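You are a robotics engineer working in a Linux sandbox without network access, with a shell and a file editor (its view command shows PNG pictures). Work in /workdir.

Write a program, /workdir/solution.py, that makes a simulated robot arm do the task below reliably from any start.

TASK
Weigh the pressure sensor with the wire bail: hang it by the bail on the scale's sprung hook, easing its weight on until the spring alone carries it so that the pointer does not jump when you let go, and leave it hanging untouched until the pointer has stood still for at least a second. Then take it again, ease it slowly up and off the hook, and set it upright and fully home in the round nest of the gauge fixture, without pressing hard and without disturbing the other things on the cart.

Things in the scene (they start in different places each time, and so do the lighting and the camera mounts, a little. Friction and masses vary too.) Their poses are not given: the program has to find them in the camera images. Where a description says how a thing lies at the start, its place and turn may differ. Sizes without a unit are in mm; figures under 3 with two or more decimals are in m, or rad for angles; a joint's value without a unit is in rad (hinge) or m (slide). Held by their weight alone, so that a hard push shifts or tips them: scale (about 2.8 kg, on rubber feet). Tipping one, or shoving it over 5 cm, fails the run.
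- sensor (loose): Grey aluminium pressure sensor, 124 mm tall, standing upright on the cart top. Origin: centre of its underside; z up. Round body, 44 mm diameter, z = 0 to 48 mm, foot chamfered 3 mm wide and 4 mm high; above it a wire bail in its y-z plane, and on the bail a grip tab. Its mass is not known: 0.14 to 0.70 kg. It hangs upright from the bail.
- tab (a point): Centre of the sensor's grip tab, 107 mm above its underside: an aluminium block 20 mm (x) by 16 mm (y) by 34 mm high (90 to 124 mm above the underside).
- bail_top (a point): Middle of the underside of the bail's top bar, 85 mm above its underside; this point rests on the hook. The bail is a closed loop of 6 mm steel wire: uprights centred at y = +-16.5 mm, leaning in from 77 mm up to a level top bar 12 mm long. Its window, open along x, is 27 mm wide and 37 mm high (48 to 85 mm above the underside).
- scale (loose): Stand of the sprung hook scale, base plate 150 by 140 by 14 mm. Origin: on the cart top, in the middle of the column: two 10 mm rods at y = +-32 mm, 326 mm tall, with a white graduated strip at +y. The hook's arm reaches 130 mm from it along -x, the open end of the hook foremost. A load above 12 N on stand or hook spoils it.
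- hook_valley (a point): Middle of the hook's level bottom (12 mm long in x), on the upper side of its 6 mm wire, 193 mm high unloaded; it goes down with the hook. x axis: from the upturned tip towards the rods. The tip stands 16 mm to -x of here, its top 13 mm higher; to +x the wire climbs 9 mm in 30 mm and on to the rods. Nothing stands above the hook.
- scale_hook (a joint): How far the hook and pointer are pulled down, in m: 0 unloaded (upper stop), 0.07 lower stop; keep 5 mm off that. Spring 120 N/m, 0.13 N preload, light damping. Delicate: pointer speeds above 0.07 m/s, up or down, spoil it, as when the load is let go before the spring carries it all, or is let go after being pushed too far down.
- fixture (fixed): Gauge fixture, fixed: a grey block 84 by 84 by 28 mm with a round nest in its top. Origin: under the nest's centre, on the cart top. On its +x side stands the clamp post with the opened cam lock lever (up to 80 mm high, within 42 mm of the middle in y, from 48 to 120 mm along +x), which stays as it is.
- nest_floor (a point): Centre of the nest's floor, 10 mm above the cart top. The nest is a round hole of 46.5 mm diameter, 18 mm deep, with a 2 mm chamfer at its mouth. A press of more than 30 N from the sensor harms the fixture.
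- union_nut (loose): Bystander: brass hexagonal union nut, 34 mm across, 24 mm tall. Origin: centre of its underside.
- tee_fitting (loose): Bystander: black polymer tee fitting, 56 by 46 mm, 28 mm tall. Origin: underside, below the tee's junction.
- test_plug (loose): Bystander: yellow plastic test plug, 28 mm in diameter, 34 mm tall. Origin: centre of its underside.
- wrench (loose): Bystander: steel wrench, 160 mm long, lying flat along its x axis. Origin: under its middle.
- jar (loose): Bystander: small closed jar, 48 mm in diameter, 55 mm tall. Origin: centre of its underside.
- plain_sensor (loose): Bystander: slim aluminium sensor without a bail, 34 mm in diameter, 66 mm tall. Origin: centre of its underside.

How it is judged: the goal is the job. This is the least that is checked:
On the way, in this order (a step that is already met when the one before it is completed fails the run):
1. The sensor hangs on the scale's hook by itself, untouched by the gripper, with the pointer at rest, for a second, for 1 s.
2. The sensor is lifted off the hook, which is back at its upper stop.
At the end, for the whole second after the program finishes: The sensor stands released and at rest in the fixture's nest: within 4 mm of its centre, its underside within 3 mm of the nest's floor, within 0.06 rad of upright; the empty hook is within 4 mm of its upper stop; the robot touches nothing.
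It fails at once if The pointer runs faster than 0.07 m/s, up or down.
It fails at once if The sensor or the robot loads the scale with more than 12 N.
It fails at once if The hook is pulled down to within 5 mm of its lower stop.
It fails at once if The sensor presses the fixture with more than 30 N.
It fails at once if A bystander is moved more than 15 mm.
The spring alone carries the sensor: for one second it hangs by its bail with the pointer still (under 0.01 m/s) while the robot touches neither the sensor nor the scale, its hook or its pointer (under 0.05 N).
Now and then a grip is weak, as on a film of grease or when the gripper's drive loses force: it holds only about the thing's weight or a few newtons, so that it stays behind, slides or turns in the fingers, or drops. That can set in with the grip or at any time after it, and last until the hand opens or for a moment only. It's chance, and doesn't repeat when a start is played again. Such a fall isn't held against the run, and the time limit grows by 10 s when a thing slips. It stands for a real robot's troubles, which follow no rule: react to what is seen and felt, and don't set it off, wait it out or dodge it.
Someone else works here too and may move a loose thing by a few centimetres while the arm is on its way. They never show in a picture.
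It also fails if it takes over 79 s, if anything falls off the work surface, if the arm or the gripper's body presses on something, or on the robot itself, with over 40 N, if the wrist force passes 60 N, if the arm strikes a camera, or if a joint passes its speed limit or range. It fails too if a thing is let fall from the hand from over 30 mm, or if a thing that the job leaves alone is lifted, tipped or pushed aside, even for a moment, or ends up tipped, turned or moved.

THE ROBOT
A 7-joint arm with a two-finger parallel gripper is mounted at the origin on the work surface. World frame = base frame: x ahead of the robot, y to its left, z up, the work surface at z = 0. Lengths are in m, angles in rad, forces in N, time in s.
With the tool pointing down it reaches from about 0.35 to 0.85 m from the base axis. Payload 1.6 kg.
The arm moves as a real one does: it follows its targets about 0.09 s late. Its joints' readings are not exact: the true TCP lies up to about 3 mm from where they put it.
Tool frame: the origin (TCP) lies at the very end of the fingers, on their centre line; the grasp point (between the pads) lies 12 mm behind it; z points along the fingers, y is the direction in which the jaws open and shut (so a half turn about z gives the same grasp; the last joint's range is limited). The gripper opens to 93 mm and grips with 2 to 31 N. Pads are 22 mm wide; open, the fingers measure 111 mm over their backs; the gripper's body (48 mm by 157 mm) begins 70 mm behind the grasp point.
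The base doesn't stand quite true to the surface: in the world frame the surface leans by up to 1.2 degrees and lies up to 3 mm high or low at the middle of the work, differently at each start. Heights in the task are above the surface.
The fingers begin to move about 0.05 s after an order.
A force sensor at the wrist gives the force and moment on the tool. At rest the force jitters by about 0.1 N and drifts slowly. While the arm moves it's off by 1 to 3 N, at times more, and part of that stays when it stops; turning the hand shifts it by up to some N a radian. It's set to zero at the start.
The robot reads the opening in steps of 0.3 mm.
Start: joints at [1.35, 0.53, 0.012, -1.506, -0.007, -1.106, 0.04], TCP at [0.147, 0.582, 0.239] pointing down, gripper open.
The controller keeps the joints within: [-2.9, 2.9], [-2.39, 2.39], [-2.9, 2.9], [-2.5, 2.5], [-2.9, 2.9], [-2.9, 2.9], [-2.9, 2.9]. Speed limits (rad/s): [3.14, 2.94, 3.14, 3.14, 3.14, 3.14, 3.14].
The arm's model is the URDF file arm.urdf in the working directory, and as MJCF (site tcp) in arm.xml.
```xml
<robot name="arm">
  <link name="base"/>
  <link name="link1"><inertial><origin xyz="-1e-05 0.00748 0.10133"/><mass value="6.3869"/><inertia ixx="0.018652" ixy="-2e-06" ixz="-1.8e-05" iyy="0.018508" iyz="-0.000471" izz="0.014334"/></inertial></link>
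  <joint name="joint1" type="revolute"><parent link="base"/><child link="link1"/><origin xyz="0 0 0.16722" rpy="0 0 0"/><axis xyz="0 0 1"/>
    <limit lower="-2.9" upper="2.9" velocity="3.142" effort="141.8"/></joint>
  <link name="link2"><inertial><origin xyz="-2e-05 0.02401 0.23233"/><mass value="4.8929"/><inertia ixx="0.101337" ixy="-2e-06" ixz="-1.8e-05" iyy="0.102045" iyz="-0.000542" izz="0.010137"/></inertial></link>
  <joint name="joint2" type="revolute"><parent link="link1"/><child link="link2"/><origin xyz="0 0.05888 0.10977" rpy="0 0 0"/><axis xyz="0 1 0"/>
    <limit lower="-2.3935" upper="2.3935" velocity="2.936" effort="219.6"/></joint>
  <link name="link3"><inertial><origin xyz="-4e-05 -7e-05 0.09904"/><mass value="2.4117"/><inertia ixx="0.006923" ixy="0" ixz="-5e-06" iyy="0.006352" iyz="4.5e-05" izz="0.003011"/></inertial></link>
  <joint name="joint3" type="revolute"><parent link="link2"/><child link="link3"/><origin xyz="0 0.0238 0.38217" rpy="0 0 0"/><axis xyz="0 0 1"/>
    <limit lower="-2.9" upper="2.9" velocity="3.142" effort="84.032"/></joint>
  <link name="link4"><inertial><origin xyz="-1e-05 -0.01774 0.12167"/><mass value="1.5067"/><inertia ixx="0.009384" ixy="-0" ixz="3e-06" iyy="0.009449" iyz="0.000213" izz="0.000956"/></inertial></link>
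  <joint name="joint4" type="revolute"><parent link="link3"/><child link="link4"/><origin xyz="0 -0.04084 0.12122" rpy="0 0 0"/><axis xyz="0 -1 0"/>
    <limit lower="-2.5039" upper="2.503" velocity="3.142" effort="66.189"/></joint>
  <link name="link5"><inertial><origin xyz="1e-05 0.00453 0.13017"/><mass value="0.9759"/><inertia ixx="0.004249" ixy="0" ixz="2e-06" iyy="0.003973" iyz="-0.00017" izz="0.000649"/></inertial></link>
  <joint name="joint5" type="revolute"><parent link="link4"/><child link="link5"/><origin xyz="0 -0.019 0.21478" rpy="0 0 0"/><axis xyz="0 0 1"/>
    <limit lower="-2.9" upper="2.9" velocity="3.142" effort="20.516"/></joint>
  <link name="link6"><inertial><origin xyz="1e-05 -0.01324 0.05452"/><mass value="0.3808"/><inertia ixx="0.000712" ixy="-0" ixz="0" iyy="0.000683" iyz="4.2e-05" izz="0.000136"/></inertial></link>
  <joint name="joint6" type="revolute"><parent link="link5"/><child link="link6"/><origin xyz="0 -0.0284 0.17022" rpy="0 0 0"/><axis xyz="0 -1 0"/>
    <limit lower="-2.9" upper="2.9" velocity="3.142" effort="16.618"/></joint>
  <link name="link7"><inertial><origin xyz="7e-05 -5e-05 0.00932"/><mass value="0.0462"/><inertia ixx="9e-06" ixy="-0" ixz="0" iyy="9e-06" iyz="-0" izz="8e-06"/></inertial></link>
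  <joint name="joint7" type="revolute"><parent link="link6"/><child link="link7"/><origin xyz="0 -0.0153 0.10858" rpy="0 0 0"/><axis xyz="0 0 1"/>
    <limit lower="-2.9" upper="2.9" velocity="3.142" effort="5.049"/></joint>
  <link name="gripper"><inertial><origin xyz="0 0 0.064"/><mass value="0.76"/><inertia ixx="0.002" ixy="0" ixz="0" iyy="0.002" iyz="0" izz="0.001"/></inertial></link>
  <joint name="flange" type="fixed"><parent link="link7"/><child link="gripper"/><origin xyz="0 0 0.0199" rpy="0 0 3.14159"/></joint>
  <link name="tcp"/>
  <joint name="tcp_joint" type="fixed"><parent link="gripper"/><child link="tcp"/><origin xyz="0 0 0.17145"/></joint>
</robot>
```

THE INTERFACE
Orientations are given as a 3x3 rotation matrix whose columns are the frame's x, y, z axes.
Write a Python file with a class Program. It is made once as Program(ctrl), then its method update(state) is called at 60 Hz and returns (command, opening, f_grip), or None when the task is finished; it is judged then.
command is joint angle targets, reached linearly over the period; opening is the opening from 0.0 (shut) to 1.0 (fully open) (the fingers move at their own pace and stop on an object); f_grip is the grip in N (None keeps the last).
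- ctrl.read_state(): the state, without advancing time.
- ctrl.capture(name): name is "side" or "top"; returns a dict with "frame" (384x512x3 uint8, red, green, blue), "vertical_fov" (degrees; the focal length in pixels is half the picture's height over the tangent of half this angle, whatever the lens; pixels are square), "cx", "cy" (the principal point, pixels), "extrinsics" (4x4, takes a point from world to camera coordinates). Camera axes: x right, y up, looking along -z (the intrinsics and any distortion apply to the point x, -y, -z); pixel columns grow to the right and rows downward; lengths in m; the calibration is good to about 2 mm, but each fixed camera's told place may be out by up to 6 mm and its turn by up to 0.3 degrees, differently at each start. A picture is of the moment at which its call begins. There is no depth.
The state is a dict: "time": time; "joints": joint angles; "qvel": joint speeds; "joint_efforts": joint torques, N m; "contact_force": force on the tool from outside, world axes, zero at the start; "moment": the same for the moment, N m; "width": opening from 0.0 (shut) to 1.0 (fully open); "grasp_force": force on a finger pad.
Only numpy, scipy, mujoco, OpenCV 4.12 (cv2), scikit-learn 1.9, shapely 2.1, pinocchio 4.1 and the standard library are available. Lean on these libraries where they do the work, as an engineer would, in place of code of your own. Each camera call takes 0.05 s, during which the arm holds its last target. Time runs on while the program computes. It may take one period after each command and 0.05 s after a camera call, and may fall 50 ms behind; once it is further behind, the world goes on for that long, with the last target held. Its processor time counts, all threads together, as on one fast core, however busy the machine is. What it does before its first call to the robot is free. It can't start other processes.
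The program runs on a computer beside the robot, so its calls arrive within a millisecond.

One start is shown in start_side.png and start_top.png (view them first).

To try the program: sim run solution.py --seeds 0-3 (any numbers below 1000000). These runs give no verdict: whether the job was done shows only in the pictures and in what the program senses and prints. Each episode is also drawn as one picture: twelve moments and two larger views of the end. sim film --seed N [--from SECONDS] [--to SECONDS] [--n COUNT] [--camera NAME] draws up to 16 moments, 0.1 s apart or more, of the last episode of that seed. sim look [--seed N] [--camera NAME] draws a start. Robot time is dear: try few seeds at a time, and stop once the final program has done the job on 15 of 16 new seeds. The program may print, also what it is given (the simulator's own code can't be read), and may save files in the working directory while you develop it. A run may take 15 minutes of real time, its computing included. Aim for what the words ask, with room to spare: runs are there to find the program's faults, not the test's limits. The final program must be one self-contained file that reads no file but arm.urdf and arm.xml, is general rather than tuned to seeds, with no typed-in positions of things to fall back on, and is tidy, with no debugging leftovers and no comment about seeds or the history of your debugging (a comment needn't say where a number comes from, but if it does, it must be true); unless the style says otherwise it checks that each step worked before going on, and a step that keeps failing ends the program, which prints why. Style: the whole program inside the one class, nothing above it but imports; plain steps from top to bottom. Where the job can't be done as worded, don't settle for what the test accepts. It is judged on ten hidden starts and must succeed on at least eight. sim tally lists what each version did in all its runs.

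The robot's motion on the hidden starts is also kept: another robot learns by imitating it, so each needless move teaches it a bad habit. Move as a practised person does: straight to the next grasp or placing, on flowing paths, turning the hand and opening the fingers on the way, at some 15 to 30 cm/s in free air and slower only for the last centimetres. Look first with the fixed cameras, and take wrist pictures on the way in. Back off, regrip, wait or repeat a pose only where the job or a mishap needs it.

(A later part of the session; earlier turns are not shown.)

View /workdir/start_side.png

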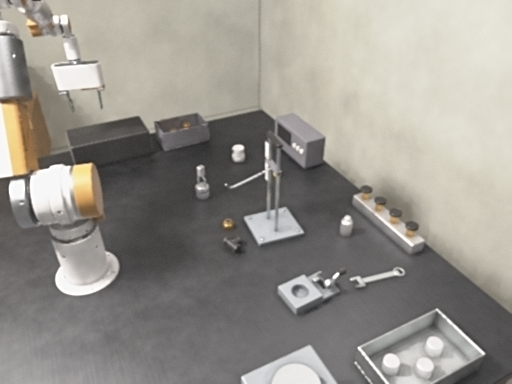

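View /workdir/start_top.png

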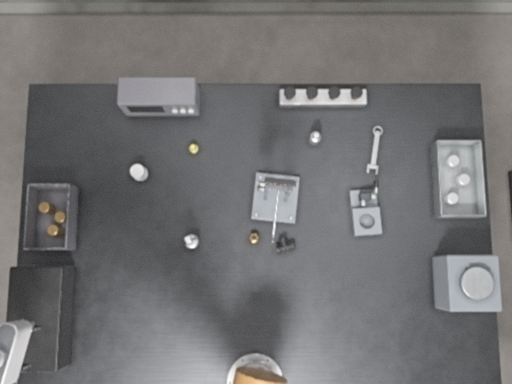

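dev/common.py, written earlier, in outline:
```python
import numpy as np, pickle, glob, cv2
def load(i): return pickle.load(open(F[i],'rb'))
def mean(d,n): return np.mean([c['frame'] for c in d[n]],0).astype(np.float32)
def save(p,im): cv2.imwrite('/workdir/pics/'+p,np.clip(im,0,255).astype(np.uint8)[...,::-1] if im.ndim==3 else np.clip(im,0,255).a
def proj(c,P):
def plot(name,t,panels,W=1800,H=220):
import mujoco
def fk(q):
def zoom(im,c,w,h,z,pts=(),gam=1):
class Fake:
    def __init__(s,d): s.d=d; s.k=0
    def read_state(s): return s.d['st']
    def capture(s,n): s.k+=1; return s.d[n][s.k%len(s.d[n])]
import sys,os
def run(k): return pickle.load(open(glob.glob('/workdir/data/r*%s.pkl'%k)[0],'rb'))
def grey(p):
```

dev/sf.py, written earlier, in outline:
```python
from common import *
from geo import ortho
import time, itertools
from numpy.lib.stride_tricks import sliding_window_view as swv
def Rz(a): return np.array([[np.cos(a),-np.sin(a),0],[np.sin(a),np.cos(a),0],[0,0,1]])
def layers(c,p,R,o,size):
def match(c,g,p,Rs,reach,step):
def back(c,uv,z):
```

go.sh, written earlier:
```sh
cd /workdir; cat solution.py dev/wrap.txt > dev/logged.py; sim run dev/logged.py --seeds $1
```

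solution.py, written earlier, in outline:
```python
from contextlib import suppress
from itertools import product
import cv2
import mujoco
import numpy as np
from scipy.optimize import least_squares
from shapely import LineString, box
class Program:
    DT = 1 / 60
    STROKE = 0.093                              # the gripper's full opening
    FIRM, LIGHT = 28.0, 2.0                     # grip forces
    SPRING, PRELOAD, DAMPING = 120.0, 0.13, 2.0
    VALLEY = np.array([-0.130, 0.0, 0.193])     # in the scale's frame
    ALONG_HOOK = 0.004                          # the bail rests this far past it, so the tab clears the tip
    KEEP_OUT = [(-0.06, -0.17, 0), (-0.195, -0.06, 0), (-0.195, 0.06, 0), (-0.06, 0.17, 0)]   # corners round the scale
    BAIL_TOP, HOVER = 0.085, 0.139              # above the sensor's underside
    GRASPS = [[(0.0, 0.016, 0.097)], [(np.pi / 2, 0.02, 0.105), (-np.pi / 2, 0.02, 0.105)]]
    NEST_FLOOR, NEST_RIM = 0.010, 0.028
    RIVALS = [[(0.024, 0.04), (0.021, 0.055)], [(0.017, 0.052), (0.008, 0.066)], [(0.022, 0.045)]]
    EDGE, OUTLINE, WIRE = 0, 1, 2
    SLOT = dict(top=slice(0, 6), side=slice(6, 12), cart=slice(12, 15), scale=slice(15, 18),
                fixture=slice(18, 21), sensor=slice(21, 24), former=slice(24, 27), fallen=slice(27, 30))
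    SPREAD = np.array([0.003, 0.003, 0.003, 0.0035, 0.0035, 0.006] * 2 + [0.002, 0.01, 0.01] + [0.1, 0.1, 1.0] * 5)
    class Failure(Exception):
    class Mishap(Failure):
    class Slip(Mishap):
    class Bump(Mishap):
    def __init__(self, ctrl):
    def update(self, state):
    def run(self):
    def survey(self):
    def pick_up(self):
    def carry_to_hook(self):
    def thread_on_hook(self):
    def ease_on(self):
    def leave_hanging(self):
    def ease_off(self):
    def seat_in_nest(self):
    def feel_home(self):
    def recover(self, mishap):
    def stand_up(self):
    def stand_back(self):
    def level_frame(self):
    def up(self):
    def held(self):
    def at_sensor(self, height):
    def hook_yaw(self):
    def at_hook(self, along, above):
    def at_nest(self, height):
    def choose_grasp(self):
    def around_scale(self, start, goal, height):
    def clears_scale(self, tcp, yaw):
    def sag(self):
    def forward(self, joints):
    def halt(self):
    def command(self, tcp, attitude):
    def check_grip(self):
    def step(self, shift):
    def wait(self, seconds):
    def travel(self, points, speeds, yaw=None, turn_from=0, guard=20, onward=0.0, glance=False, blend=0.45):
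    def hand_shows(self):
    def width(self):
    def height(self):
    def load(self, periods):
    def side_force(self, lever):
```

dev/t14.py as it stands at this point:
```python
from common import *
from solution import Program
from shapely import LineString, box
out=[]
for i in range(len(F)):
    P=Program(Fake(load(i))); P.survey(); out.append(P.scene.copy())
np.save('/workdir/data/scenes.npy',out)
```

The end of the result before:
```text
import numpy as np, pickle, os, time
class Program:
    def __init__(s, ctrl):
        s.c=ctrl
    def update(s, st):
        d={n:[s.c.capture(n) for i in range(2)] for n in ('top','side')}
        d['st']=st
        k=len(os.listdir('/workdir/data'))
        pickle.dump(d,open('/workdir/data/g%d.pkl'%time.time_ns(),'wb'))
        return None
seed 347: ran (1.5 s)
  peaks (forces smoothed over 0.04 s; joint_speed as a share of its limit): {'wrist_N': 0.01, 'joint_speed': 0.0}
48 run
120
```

```bash
cd /workdir/dev && cat > t24.py <<'E'
from common import *
from solution import Program
S=np.load('/workdir/data/scenes.npy'); ims=[]; sc=[]
class Q(Program):
    def likeness(s,p,spot):
        v=super().likeness(p,spot); s.__dict__.setdefault('L',[]).append(v); return v
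for i in range(len(F)):
    P=Q(Fake(load(i)))
    try: P.survey(); P.tcp=np.array([.147,.582,.239]); P.choose_grasp()
    except Program.Failure as e: print(i,e); continue
    l=sorted(P.L)[::-1]; sc.append((l[0],l[1],l[0]-l[1]))
    if P.across: print(i,'wide')
    if i<72:
        if np.abs(P.scene[15:24]-S[i,15:24]).max()>.01: print('changed',i,P.scene[15:24]-S[i,15:24])
        continue
    if l[0]-l[1]<1.5: print('close',i,l[:2])
    if len([s for s in P.sightings if s['thing'] in('scale','fixture')])<4: print('few',i)
    p=[s['pic'] for s in P.sightings if s['thing']=='sensor'][1]
    a=zoom(p['frame'],P.project(p,P.at_sensor(.06)),30,50,4,[P.project(p,P.place('sensor',wire(P)))],.7)
    b=zoom(p['frame'],P.project(p,P.place('scale',[-.04,0,.1])),90,100,2,[P.project(p,P.place('scale',P.lines['scale'][:,:3]))],.7)
    im=np.hstack([a,b]); cv2.putText(im,str(i),(0,14),0,.5,(255,255,0)); ims.append(im)
print(np.sort(sc,0)[[0,1,2,3,-2,-1]])
ims+=[ims[0]*0]*(48-len(ims))
save('z.png',np.vstack([np.hstack(ims[k:k+6]) for k in range(0,48,6)]))
E
python t24.py
```

View /workdir/pics/z.png

```text
changed 1 [-0.   -0.   -0.   -0.   -0.   -0.   -0.   -0.    0.07]
changed 4 [ 0.    -0.     0.     0.    -0.    -0.001 -0.    -0.     0.07 ]
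changed 12 [ 0.    -0.     0.     0.    -0.     0.001 -0.    -0.    -0.14 ]
changed 18 [-0.     0.     0.    -0.     0.     0.001  0.    -0.001 -0.07 ]
changed 19 [ 0.    -0.     0.     0.    -0.     0.    -0.001 -0.     0.07 ]
changed 26 [-0.    -0.    -0.    -0.    -0.    -0.001 -0.    -0.    -0.07 ]
changed 28 [ 0.     0.    -0.     0.     0.     0.001  0.001 -0.     3.072]
changed 33 [ 0.    -0.     0.001  0.    -0.    -0.    -0.     0.     0.07 ]
changed 41 [ 0.    -0.     0.001  0.    -0.    -0.002  0.    -0.001 -0.07 ]
changed 47 [-0.   -0.   -0.    0.   -0.    0.    0.    0.    0.07]
changed 56 [-0.    -0.    -0.001 -0.    -0.     0.002 -0.    -0.001  0.07 ]
59 wide
changed 64 [ 0.     0.    -0.001  0.     0.    -0.001 -0.    -0.     0.07 ]
changed 65 [ 0.    0.    0.    0.    0.   -0.    0.    0.    0.07]
[[4.032 1.147 0.985]
 [4.059 1.158 1.753]
 [4.087 1.159 1.916]
 [4.319 1.174 2.122]
 [7.683 3.618 6.046]
 [7.72  3.692 6.194]]
```

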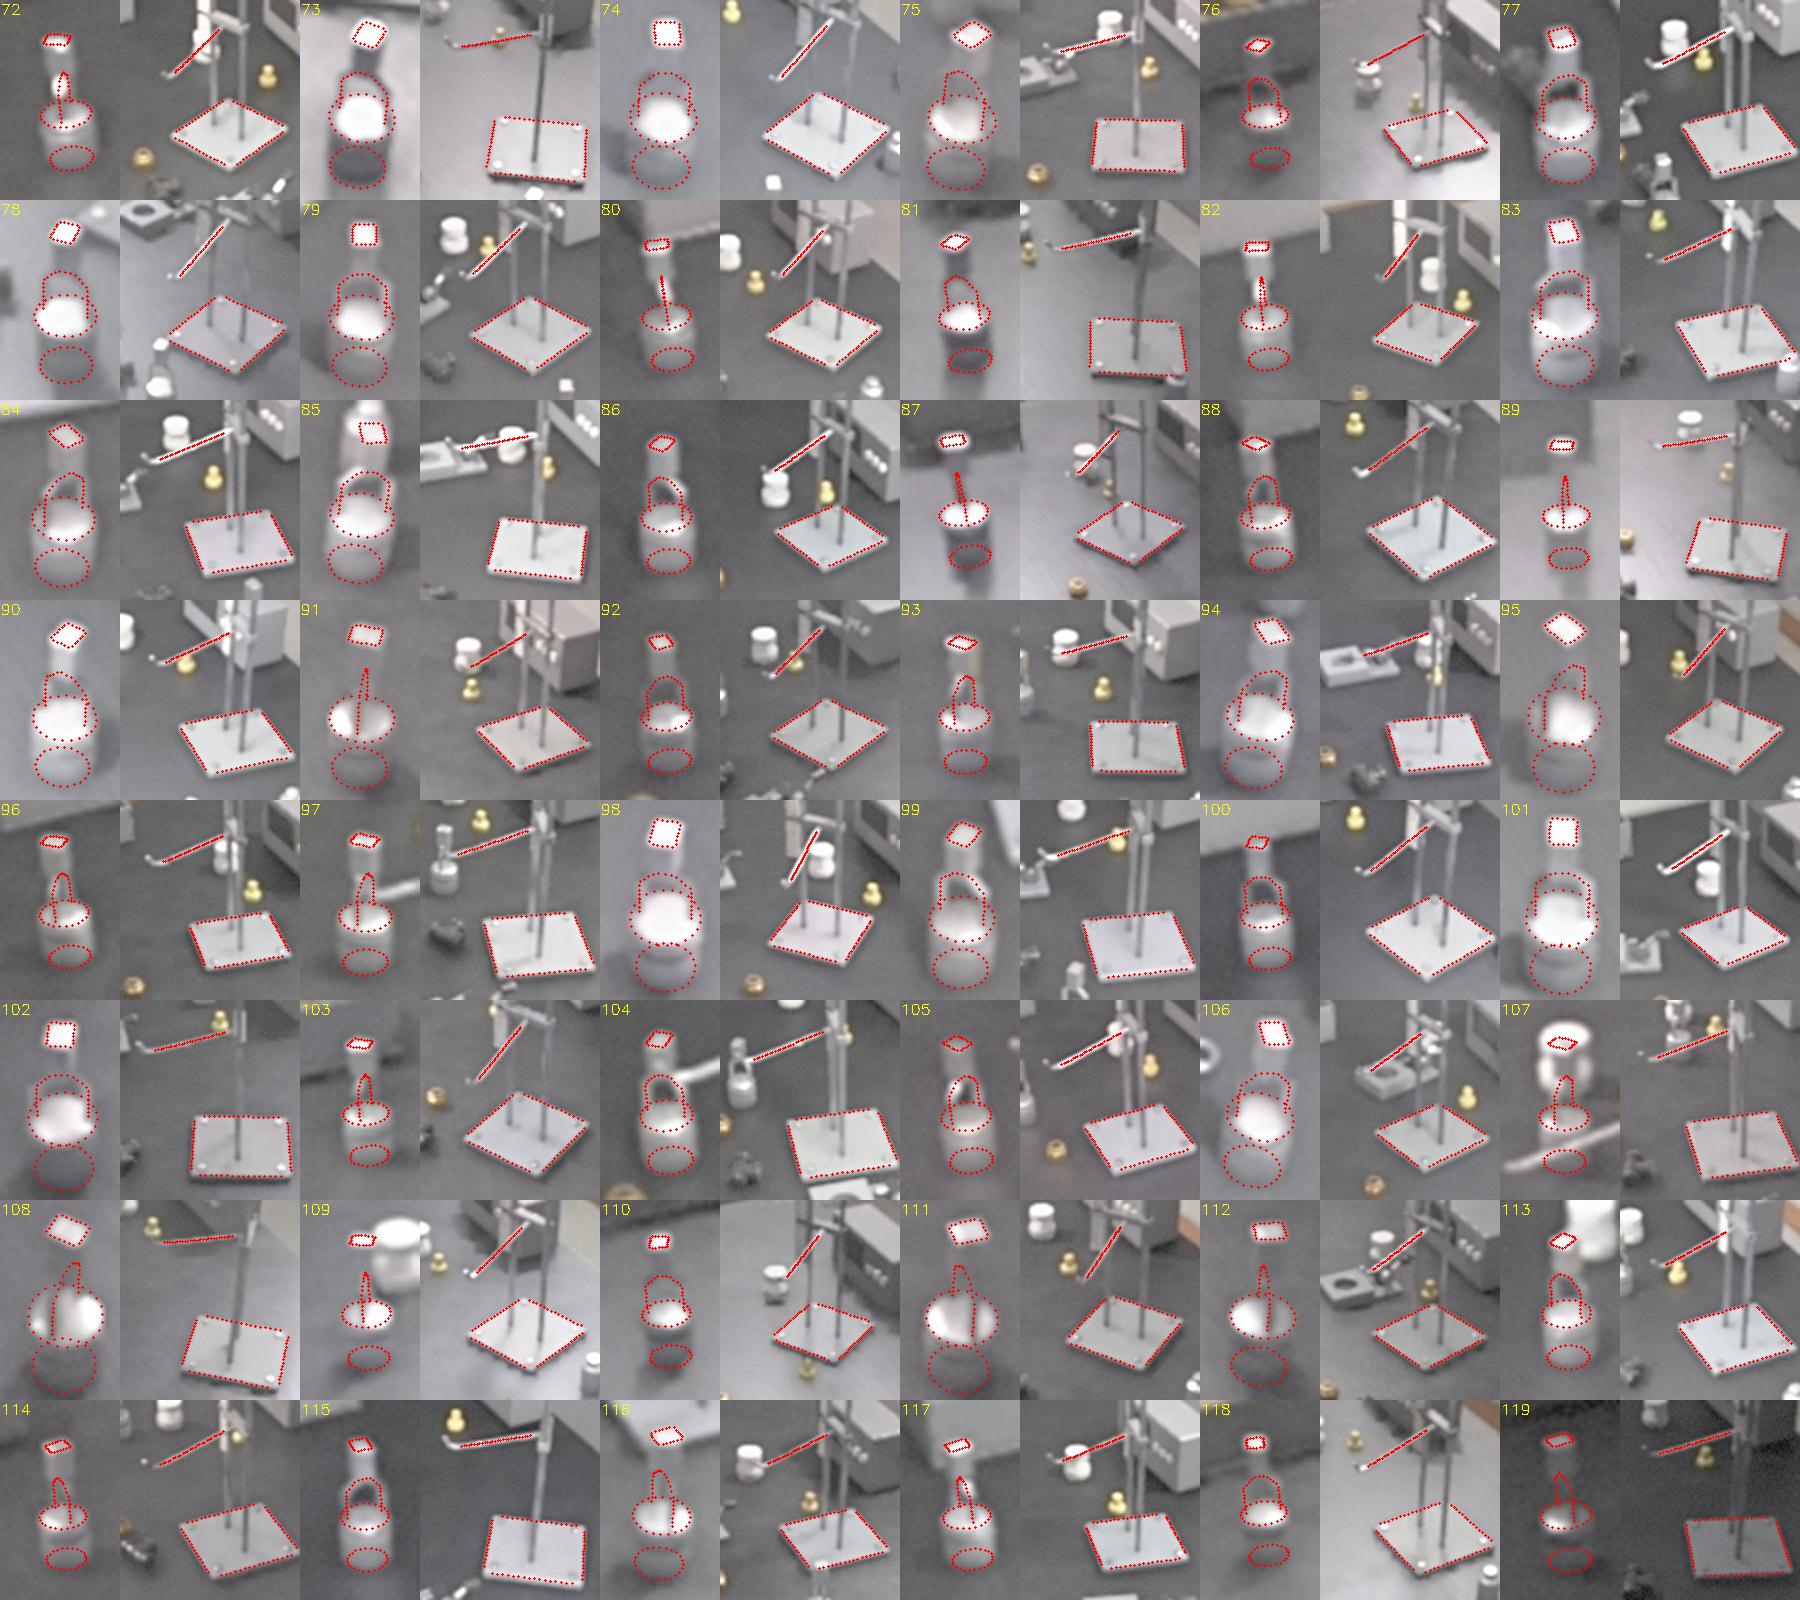

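```bash
cd /workdir && awk 'length>120{print FNR": "length}' solution.py; sim run solution.py --seeds 205,400-405 2>&1
```

```text
seed 205: ran (26.82 s, 1.28 s of it while the program computed)
  peaks (forces smoothed over 0.04 s; joint_speed as a share of its limit): {'wrist_N': 5.99, 'joint_speed': 0.21}; upsets: ['sensor was moved 21 mm at 3.0 s']
  printed:
    The sensor weighs about 0.50 kg.
    Done: the sensor was weighed and stands in the nest.
seed 400: ran (26.92 s, 1.12 s of it while the program computed)
  peaks (forces smoothed over 0.04 s; joint_speed as a share of its limit): {'wrist_N': 6.97, 'joint_speed': 0.19}
  printed:
    The sensor weighs about 0.57 kg.
    Done: the sensor was weighed and stands in the nest.
seed 401: ran (25.57 s, 1.23 s of it while the program computed)
  peaks (forces smoothed over 0.04 s; joint_speed as a share of its limit): {'wrist_N': 6.23, 'joint_speed': 0.34}; upsets: ['sensor was moved 19 mm at 3.0 s']
  printed:
    The sensor weighs about 0.53 kg.
    Done: the sensor was weighed and stands in the nest.
seed 402: ran (29.15 s, 1.32 s of it while the program computed)
  peaks (forces smoothed over 0.04 s; joint_speed as a share of its limit): {'wrist_N': 7.12, 'joint_speed': 0.56}; upsets: ['sensor was moved 20 mm at 3.7 s']
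  printed:
    The sensor weighs about 0.60 kg.
    Done: the sensor was weighed and stands in the nest.
seed 403: ran (27.6 s, 1.17 s of it while the program computed)
  peaks (forces smoothed over 0.04 s; joint_speed as a share of its limit): {'wrist_N': 5.52, 'joint_speed': 0.36}; upsets: ['sensor was moved 28 mm at 2.4 s']
  printed:
    The sensor weighs about 0.44 kg.
    Done: the sensor was weighed and stands in the nest.
seed 404: ran (35.93 s, 2.02 s of it while the program computed)
  peaks (forces smoothed over 0.04 s; joint_speed as a share of its limit): {'wrist_N': 6.63, 'joint_speed': 0.24}; upsets: ['sensor was moved 27 mm at 2.6 s']
  printed:
    Mishap at 5.7 s: the fingers closed to 19.1 mm, not squarely on the tab.
    The sensor weighs about 0.56 kg.
    Done: the sensor was weighed and stands in the nest.
seed 405: ran (27.1 s, 1.13 s of it while the program computed)
  peaks (forces smoothed over 0.04 s; joint_speed as a share of its limit): {'wrist_N': 6.79, 'joint_speed': 0.2}
  printed:
    The sensor weighs about 0.40 kg.
    Done: the sensor was weighed and stands in the nest.
seed 205 drawn, picture: /workdir/pics/film_159_205.png
seed 400 drawn, picture: /workdir/pics/film_159_400.png
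seed 401 drawn, picture: /workdir/pics/film_159_401.png
seed 402 drawn, picture: /workdir/pics/film_159_402.png
seed 403 drawn, picture: /workdir/pics/film_159_403.png
seed 404 drawn, picture: /workdir/pics/film_159_404.png
seed 405 drawn, picture: /workdir/pics/film_159_405.png
7 run
```

```bash
cd /workdir && sh dev/go.sh 404 2>&1 | tee /tmp/o; cd dev; K=$(grep -o '[0-9]*\.pkl' /tmp/o | head -1 | cut -d. -f1); cat > t25.py <<'E'
from common import *
from solution import Program
L,pics,V=run(sys.argv[1]); P=Program(None); P.footing=0; ims=[]
for k,p in enumerate(pics[:9]):
    sc=pics[min(k+2,len(pics)-1)]['scene']; P.scene=sc; print(k,p['name'],round(p['time'],1),p['phase'],p['scene'][21:27])
    if p['name']=='side': ims.append(zoom(p['frame'],P.project(grey(p),P.at_sensor(.06)),40,60,9,[P.project(grey(p),P.place('sensor',wire(P)))][:0]))
save('z.png',np.hstack(ims))
E
python t25.py $K
```

View /workdir/pics/z.png

```text
seed 404: ran (27.95 s, 1.37 s of it while the program computed)
  peaks (forces smoothed over 0.04 s; joint_speed as a share of its limit): {'wrist_N': 6.66, 'joint_speed': 0.24}; upsets: ['sensor was moved 27 mm at 2.6 s']
  printed:
    hold [  0.5   0.  -98. ]
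    hang rel [ 4.288  0.137 -1.898]
    The sensor weighs about 0.55 kg.
    hold [  1.   0. -96.]
    seat rel [0.007 0.005 0.857] bob [3.5 3.  2.6 1.3 1.  0.9]
    Done: the sensor was weighed and stands in the nest.
    16951238.pkl t=26.5 {'zero': -0.2221, 'weight': 5.3969, 'offset': [0.001, 0.0, -0.096]}
    [-1.343  3.091  0.909 -2.17  -0.849  1.19  -3.327 -0.452  3.732  1.644  0.335  2.943 -3.825 14.504  3.451] [ 0.705 -0.097  0.112  0.314 -0.366  0.275  0.443  0.268  2.932  0.425  0.287  2.862  0.     0.     0.   ]
seed 404 drawn, picture: /workdir/pics/film_160_404.png
1 run
0 top 0.0 survey [0. 0. 0. 0. 0. 0.]
1 side 0.0 survey [0. 0. 0. 0. 0. 0.]
2 top 3.2 pick_up/look [0.422 0.285 2.862 0.    0.    0.   ]
3 side 3.2 pick_up/look [0.422 0.285 2.862 0.    0.    0.   ]
4 top 8.5 thread_on_hook/look [0.444 0.269 2.932 0.425 0.287 2.862]
5 side 8.5 thread_on_hook/look [0.444 0.269 2.932 0.425 0.287 2.862]
6 side 14.8 leave_hanging [0.443 0.267 2.932 0.424 0.286 2.862]
7 side 14.8 leave_hanging [0.443 0.267 2.932 0.424 0.286 2.862]
8 side 14.9 leave_hanging [0.443 0.267 2.932 0.424 0.286 2.862]
```

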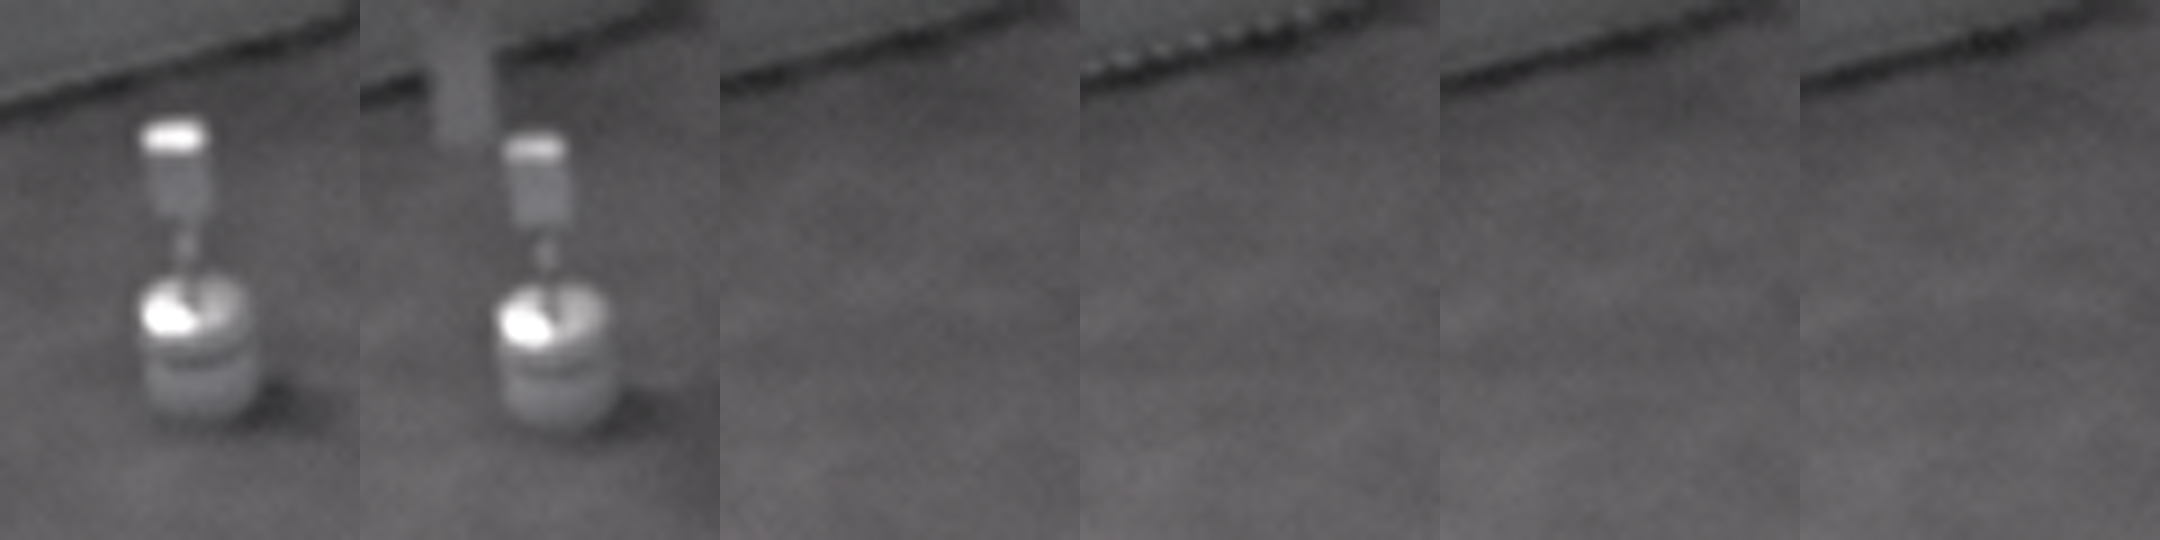

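```bash
cd /workdir/dev && cat > t26.py <<'E'
from common import *
from solution import Program
for f in sorted(glob.glob('/workdir/data/r*.pkl'))[-22:]:
    L,pics,V=pickle.load(open(f,'rb'))
    I=[i for i,l in enumerate(L) if l['phase'].startswith('pick_up/grip') or l['phase']=='pick_up/squeeze']
    if not I: continue
    e=next(i for i in I if i+1 not in I)
    print(f[-12:],'w',np.array([L[i]['width']*93 for i in range(e-24,min(e+7,len(L)),3)]).round(1),'f',np.array([L[i]['grasp_force'] for i in range(e-24,e+1,3)]).round(0))
L,pics,V=run('16951238'); P=Program(None); P.footing=0; P.scene=pics[4]['scene']
for p,at in ((pics[1],P.pose('former')[1]),(pics[3],P.at_sensor(0))):
    m=P.match(grey(p),P.turned(at,45),P.grid(1.5,.25)).min(1); print(m.argmin()*4,(m-m.min()).round(2))
E
python t26.py
```

```text
68075196.pkl w [22.5 20.8 19.4 17.8 16.4 16.1 15.8 15.8 15.8 15.8 15.8] f [ 0.  0.  0.  0.  0.  9. 17. 25. 28.]
50229747.pkl w [22.5 20.8 19.4 17.8 16.6 15.8 15.8 15.8 15.8 15.8 15.8] f [ 0.  0.  0.  0.  4.  9. 17. 25. 28.]
09196308.pkl w [22.5 20.8 20.  20.  20.  20.  20.  19.7 19.7 19.7 19.7] f [ 0.  0.  4.  4.  4.  9. 17. 25. 28.]
81183440.pkl w [22.5 20.8 19.4 17.8 16.6 16.1 15.8 15.8 15.8 15.8 15.8] f [ 0.  0.  0.  0.  4.  9. 17. 25. 28.]
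00128205.pkl w [22.5 20.8 19.4 17.8 16.4 16.1 15.8 15.8 15.8 15.8 15.8] f [ 0.  0.  0.  0.  3.  9. 17. 25. 28.]
31100263.pkl w [22.5 20.8 19.4 17.8 16.4 16.1 16.1 15.8 15.8 16.1 16.1] f [ 0.  0.  0.  0.  3.  9. 17. 25. 28.]
84212448.pkl w [22.5 20.8 19.4 17.8 16.4 16.1 15.8 15.8 15.8 16.1 16.1] f [ 0.  0.  0.  0.  4.  9. 17. 25. 28.]
80068150.pkl w [22.5 20.8 19.4 17.8 16.4 15.8 15.8 15.8 15.8 15.8 15.8] f [ 0.  0.  0.  0.  0.  9. 17. 25. 28.]
95389417.pkl w [22.5 20.8 19.4 17.8 16.4 15.8 15.8 15.8 15.8 15.8 15.8] f [ 0.  0.  0.  0.  0.  9. 17. 25. 28.]
16951238.pkl w [22.5 20.8 19.4 18.9 18.9 18.6 18.3 18.  18.  18.  18. ] f [ 0.  0.  1.  4.  4.  9. 17. 25. 28.]
172 [0.14 0.17 0.22 0.27 0.3  0.32 0.32 0.33 0.36 0.37 0.36 0.37 0.39 0.39 0.39 0.36 0.39 0.42 0.45 0.47 0.45 0.45 0.44 0.44 0.41 0.41 0.42 0.41 0.42 0.46 0.46 0.45 0.46 0.46 0.45 0.42 0.39 0.32 0.24
 0.2  0.09 0.05 0.03 0.   0.07]
168 [0.15 0.2  0.24 0.29 0.31 0.32 0.32 0.3  0.33 0.33 0.34 0.34 0.33 0.36 0.37 0.39 0.38 0.38 0.43 0.45 0.42 0.41 0.39 0.39 0.37 0.35 0.33 0.33 0.36 0.37 0.41 0.43 0.42 0.44 0.46 0.43 0.42 0.33 0.24
 0.15 0.06 0.03 0.   0.   0.04]
```

```bash
cd /workdir && sim run solution.py --seeds 406-410 2>&1
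```

```text
seed 406: ran (28.2 s, 1.2 s of it while the program computed)
  peaks (forces smoothed over 0.04 s; joint_speed as a share of its limit): {'wrist_N': 7.55, 'joint_speed': 0.28}
  printed:
    The sensor weighs about 0.65 kg.
    Done: the sensor was weighed and stands in the nest.
seed 407: ran (29.35 s, 1.07 s of it while the program computed)
  peaks (forces smoothed over 0.04 s; joint_speed as a share of its limit): {'wrist_N': 7.8, 'joint_speed': 0.34}
  printed:
    Mishap at 6.2 s: the sensor slipped out of the fingers.
    The sensor weighs about 0.35 kg.
    Done: the sensor was weighed and stands in the nest.
seed 408: ran (28.47 s, 1.25 s of it while the program computed)
  peaks (forces smoothed over 0.04 s; joint_speed as a share of its limit): {'wrist_N': 7.11, 'joint_speed': 0.26}; upsets: ['sensor was moved 26 mm at 3.5 s']
  printed:
    The sensor weighs about 0.58 kg.
    Done: the sensor was weighed and stands in the nest.
seed 409: ran (24.66 s, 1.07 s of it while the program computed)
  peaks (forces smoothed over 0.04 s; joint_speed as a share of its limit): {'wrist_N': 6.52, 'joint_speed': 0.34}
  printed:
    The sensor weighs about 0.18 kg.
    Done: the sensor was weighed and stands in the nest.
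seed 410: ran (10.2 s, 1.48 s of it while the program computed)
  peaks (forces smoothed over 0.04 s; joint_speed as a share of its limit): {'wrist_N': 1.26, 'joint_speed': 0.33}
  printed:
    Mishap at 5.0 s: the fingers closed to 1.4 mm, not squarely on the tab.
    Stopped: the sensor is not to be seen where it was lost
seed 406 drawn, picture: /workdir/pics/film_165_406.png
seed 407 drawn, picture: /workdir/pics/film_165_407.png
seed 408 drawn, picture: /workdir/pics/film_165_408.png
seed 409 drawn, picture: /workdir/pics/film_165_409.png
seed 410 drawn, picture: /workdir/pics/film_165_410.png
5 run
```

View /workdir/pics/film_165_410.png

```bash
cd /workdir && sh dev/go.sh 410 2>&1 | tee /tmp/o
```

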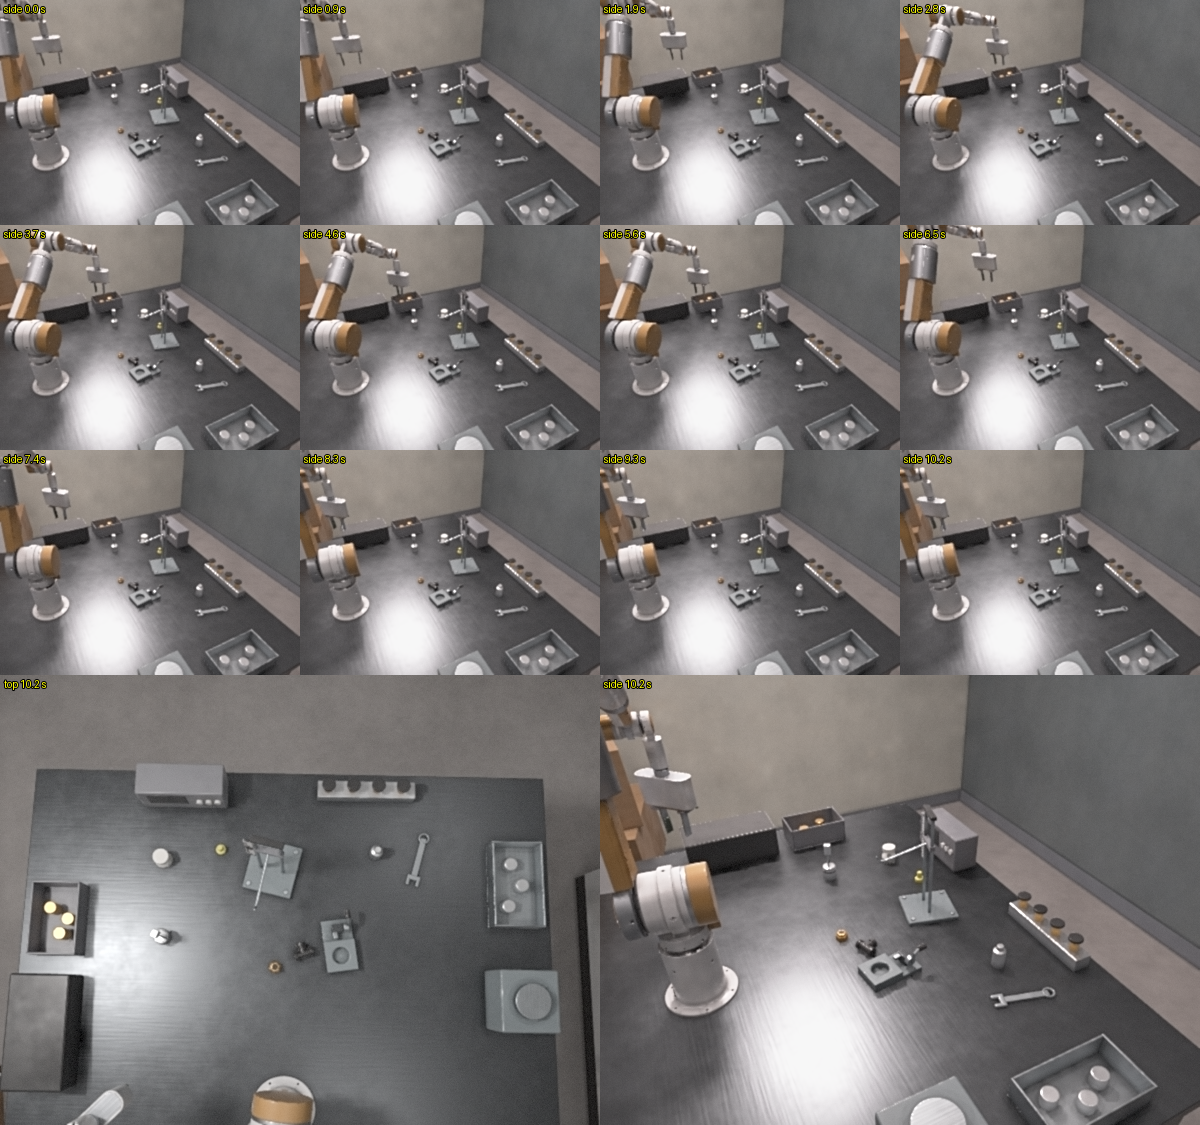

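```text
seed 410: ran (18.83 s, 2.38 s of it while the program computed)
  peaks (forces smoothed over 0.04 s; joint_speed as a share of its limit): {'wrist_N': 1.27, 'joint_speed': 0.33}
  printed:
    Mishap at 5.0 s: the fingers closed to 1.4 mm, not squarely on the tab.
    Mishap at 13.6 s: the fingers closed to 1.4 mm, not squarely on the tab.
    Stopped: the sensor is not to be seen where it was lost
    23834621.pkl t=16.7 {'zero': 0.0035, 'offset': [0.0, 0.0, -0.097]}
    [ 0.712  2.423 -1.801 -4.853  0.749  1.242  4.543 -3.625  1.405  3.994 -0.396  4.697  1.329 -5.449 16.577] [ 0.655  0.049 -0.237  0.413 -0.149  0.148  0.455  0.626  0.559  0.456  0.627  0.768  0.     0.     0.   ]
seed 410 drawn, picture: /workdir/pics/film_166_410.png
1 run
```

```bash
cd /workdir/dev && cat > t27.py <<'E'
from common import *
from solution import Program
from sf import back
L,pics,V=run('23834621'); P=Program(None); P.scene=pics[2]['scene']; P.holding=False; top,side=grey(pics[0]),grey(pics[1])
s=P.on_cart(*back(top,(160*512/600,(936-675)*384/450),.045)[:2]); print(s)
for pol in (True,False):
    f=P.search(top,P.circle(.022,.045,24,pol),[0.]); d=[np.hypot(a[1]-s[0],a[2]-s[1]) for a in f]; k=np.argmin(d); print(pol,len(f),k,np.round(f[k],3),d[k])
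G=P.grid(.012,.003); m=[P.match(top,P.turned(s+[*g,0],6),P.grid(.5,.5)).min() for g in G]; s=s+[*G[np.argmin(m)],0]; print(s,min(m),P.likeness([top,side],s))
save('z.png',np.hstack([zoom(p['frame'],P.project(p,s+[0,0,.05]),50,60,10,[P.project(p,s+P.ring(.022,.045))]) for p in (top,side)]))
E
python t27.py
```

View /workdir/pics/z.png

```text
[0.476 0.344 0.005]
True 67 33 [0.415 0.463 0.362 0.   ] 0.022026236071925512
False 63 3 [0.697 0.457 0.323 0.   ] 0.02825837530244204
[0.464 0.35  0.005] -1.399532013003027 5.297157693238645
```

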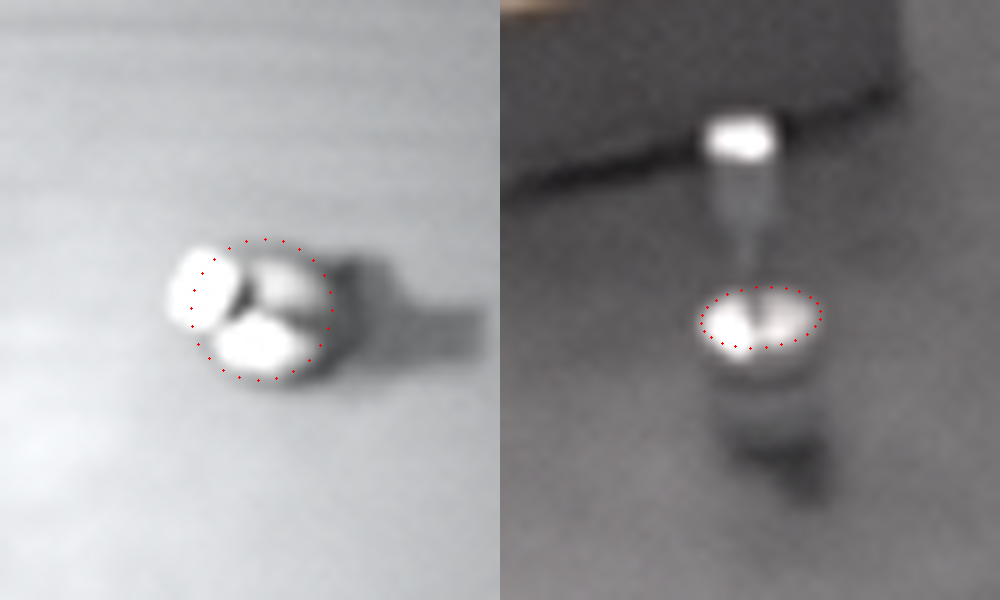

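```bash
cd /workdir/dev && cat > t28.py <<'E'
from common import *
from solution import Program
D=[]
for i in range(len(F)):
    P=Program(Fake(load(i))); P.survey(); pics=[x['pic'] for x in P.sightings if x['thing']=='sensor']; t=P.pose('sensor')[1]
    Q=Program(Fake(load(i))); Q.find_sensor=lambda p:True; Q.survey(); D.append((Q.scene,pics,t))
L,pics,V=run('23834621'); D.append((pics[2]['scene'],[grey(pics[0]),grey(pics[1])],np.array([.464,.35,.005])))
L,pics,V=run('16951238'); D.append((pics[2]['scene'],[grey(pics[0]),grey(pics[1])],np.array([.422,.285,.005])))
pickle.dump(D,open('/workdir/data/D.pk','wb'))
E
python t28.py; cat > t29.py <<'E'
from common import *
from solution import Program
D=pickle.load(open('/workdir/data/D.pk','rb')); P=Program(None)
cell=.003; x,y=np.meshgrid(np.arange(0.1,0.9,cell),np.arange(-0.7,0.7,cell),indexing='ij')
def smap(pic,lines):
    h,sx,sy=P.scene[12:15]
    plan=P.sample(pic,P.project(pic,np.dstack([x,y,h+sx*(x-.55)+sy*y+lines[0,2]]))); gx,gy=np.gradient(plan); size=np.sqrt(gx**2+gy**2+36); gx,gy=np.pad(gx/size,40),np.pad(gy/size,40)
    s=np.zeros(plan.shape,np.float32)
    for (i,j,_),(tx,ty,_) in zip(np.round(lines[:,:3]/cell).astype(int)+40,lines[:,3:6].astype(np.float32)):
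        w=np.s_[i:i+plan.shape[0],j:j+plan.shape[1]]; s+=tx*gy[w]-ty*gx[w]
    return s/len(lines)
lid,tab=P.circle(.022,.045,24,True),P.circle(.01,.124,12,True)
R={}
for sc,pics,t in D:
    P.scene=sc; m=[smap(p,l) for l in (lid,tab) for p in pics]; d=[cv2.dilate(a,np.ones((3,3))) for a in m]
    for n,b in dict(top=m[0],lids=(m[0]+m[1])/2,all=sum(m)/4,alld=sum(d)/4,side=(m[1]+m[3])/2).items():
        b=b*(abs(np.hypot(x,y)-.58)<.3); pk=np.argwhere((b==cv2.dilate(b,np.ones((13,13))))&(b>.2)); f=sorted(((b[i,j],x[i,j],y[i,j]) for i,j in pk),reverse=True)
        dd=np.array([np.hypot(a[1]-t[0],a[2]-t[1]) for a in f]); k=dd.argmin(); R.setdefault(n,[]).append((k,dd[k]*1000,-f[k][0]))
for n,r in R.items(): print(n,np.sort(r,0)[::-1][:10].T,sep='\n')
E
python t29.py
```

```text
top
[[43.    19.    15.    15.     6.     4.     4.     3.     3.     3.   ]
 [ 9.055  9.038  8.708  7.652  7.363  7.031  6.796  6.483  6.394  6.122]
 [-0.409 -0.477 -0.497 -0.508 -0.576 -0.606 -0.62  -0.653 -0.693 -0.713]]
lids
[[ 2.     2.     1.     1.     1.     1.     1.     1.     1.     1.   ]
 [ 9.038  6.122  5.228  5.005  4.862  4.583  4.472  4.203  3.942  3.941]
 [-0.6   -0.625 -0.644 -0.658 -0.666 -0.689 -0.695 -0.7   -0.721 -0.722]]
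all
[[ 0.     0.     0.     0.     0.     0.     0.     0.     0.     0.   ]
 [ 7.08   5.103  4.48   4.203  3.942  3.849  3.803  3.704  3.691  3.689]
 [-0.647 -0.661 -0.689 -0.712 -0.712 -0.719 -0.724 -0.727 -0.744 -0.75 ]]
alld
[[ 5.     4.     3.     3.     3.     3.     3.     3.     3.     3.   ]
 [ 7.1    6.578  6.334  5.743  5.314  5.256  4.669  4.643  3.831  3.715]
 [-0.758 -0.768 -0.768 -0.775 -0.791 -0.795 -0.798 -0.8   -0.805 -0.817]]
side
[[ 4.     0.     0.     0.     0.     0.     0.     0.     0.     0.   ]
 [11.132 10.154  9.881  7.956  7.51   6.791  6.653  6.612  6.511  6.149]
 [-0.496 -0.619 -0.642 -0.646 -0.692 -0.73  -0.772 -0.794 -0.794 -0.806]]
```

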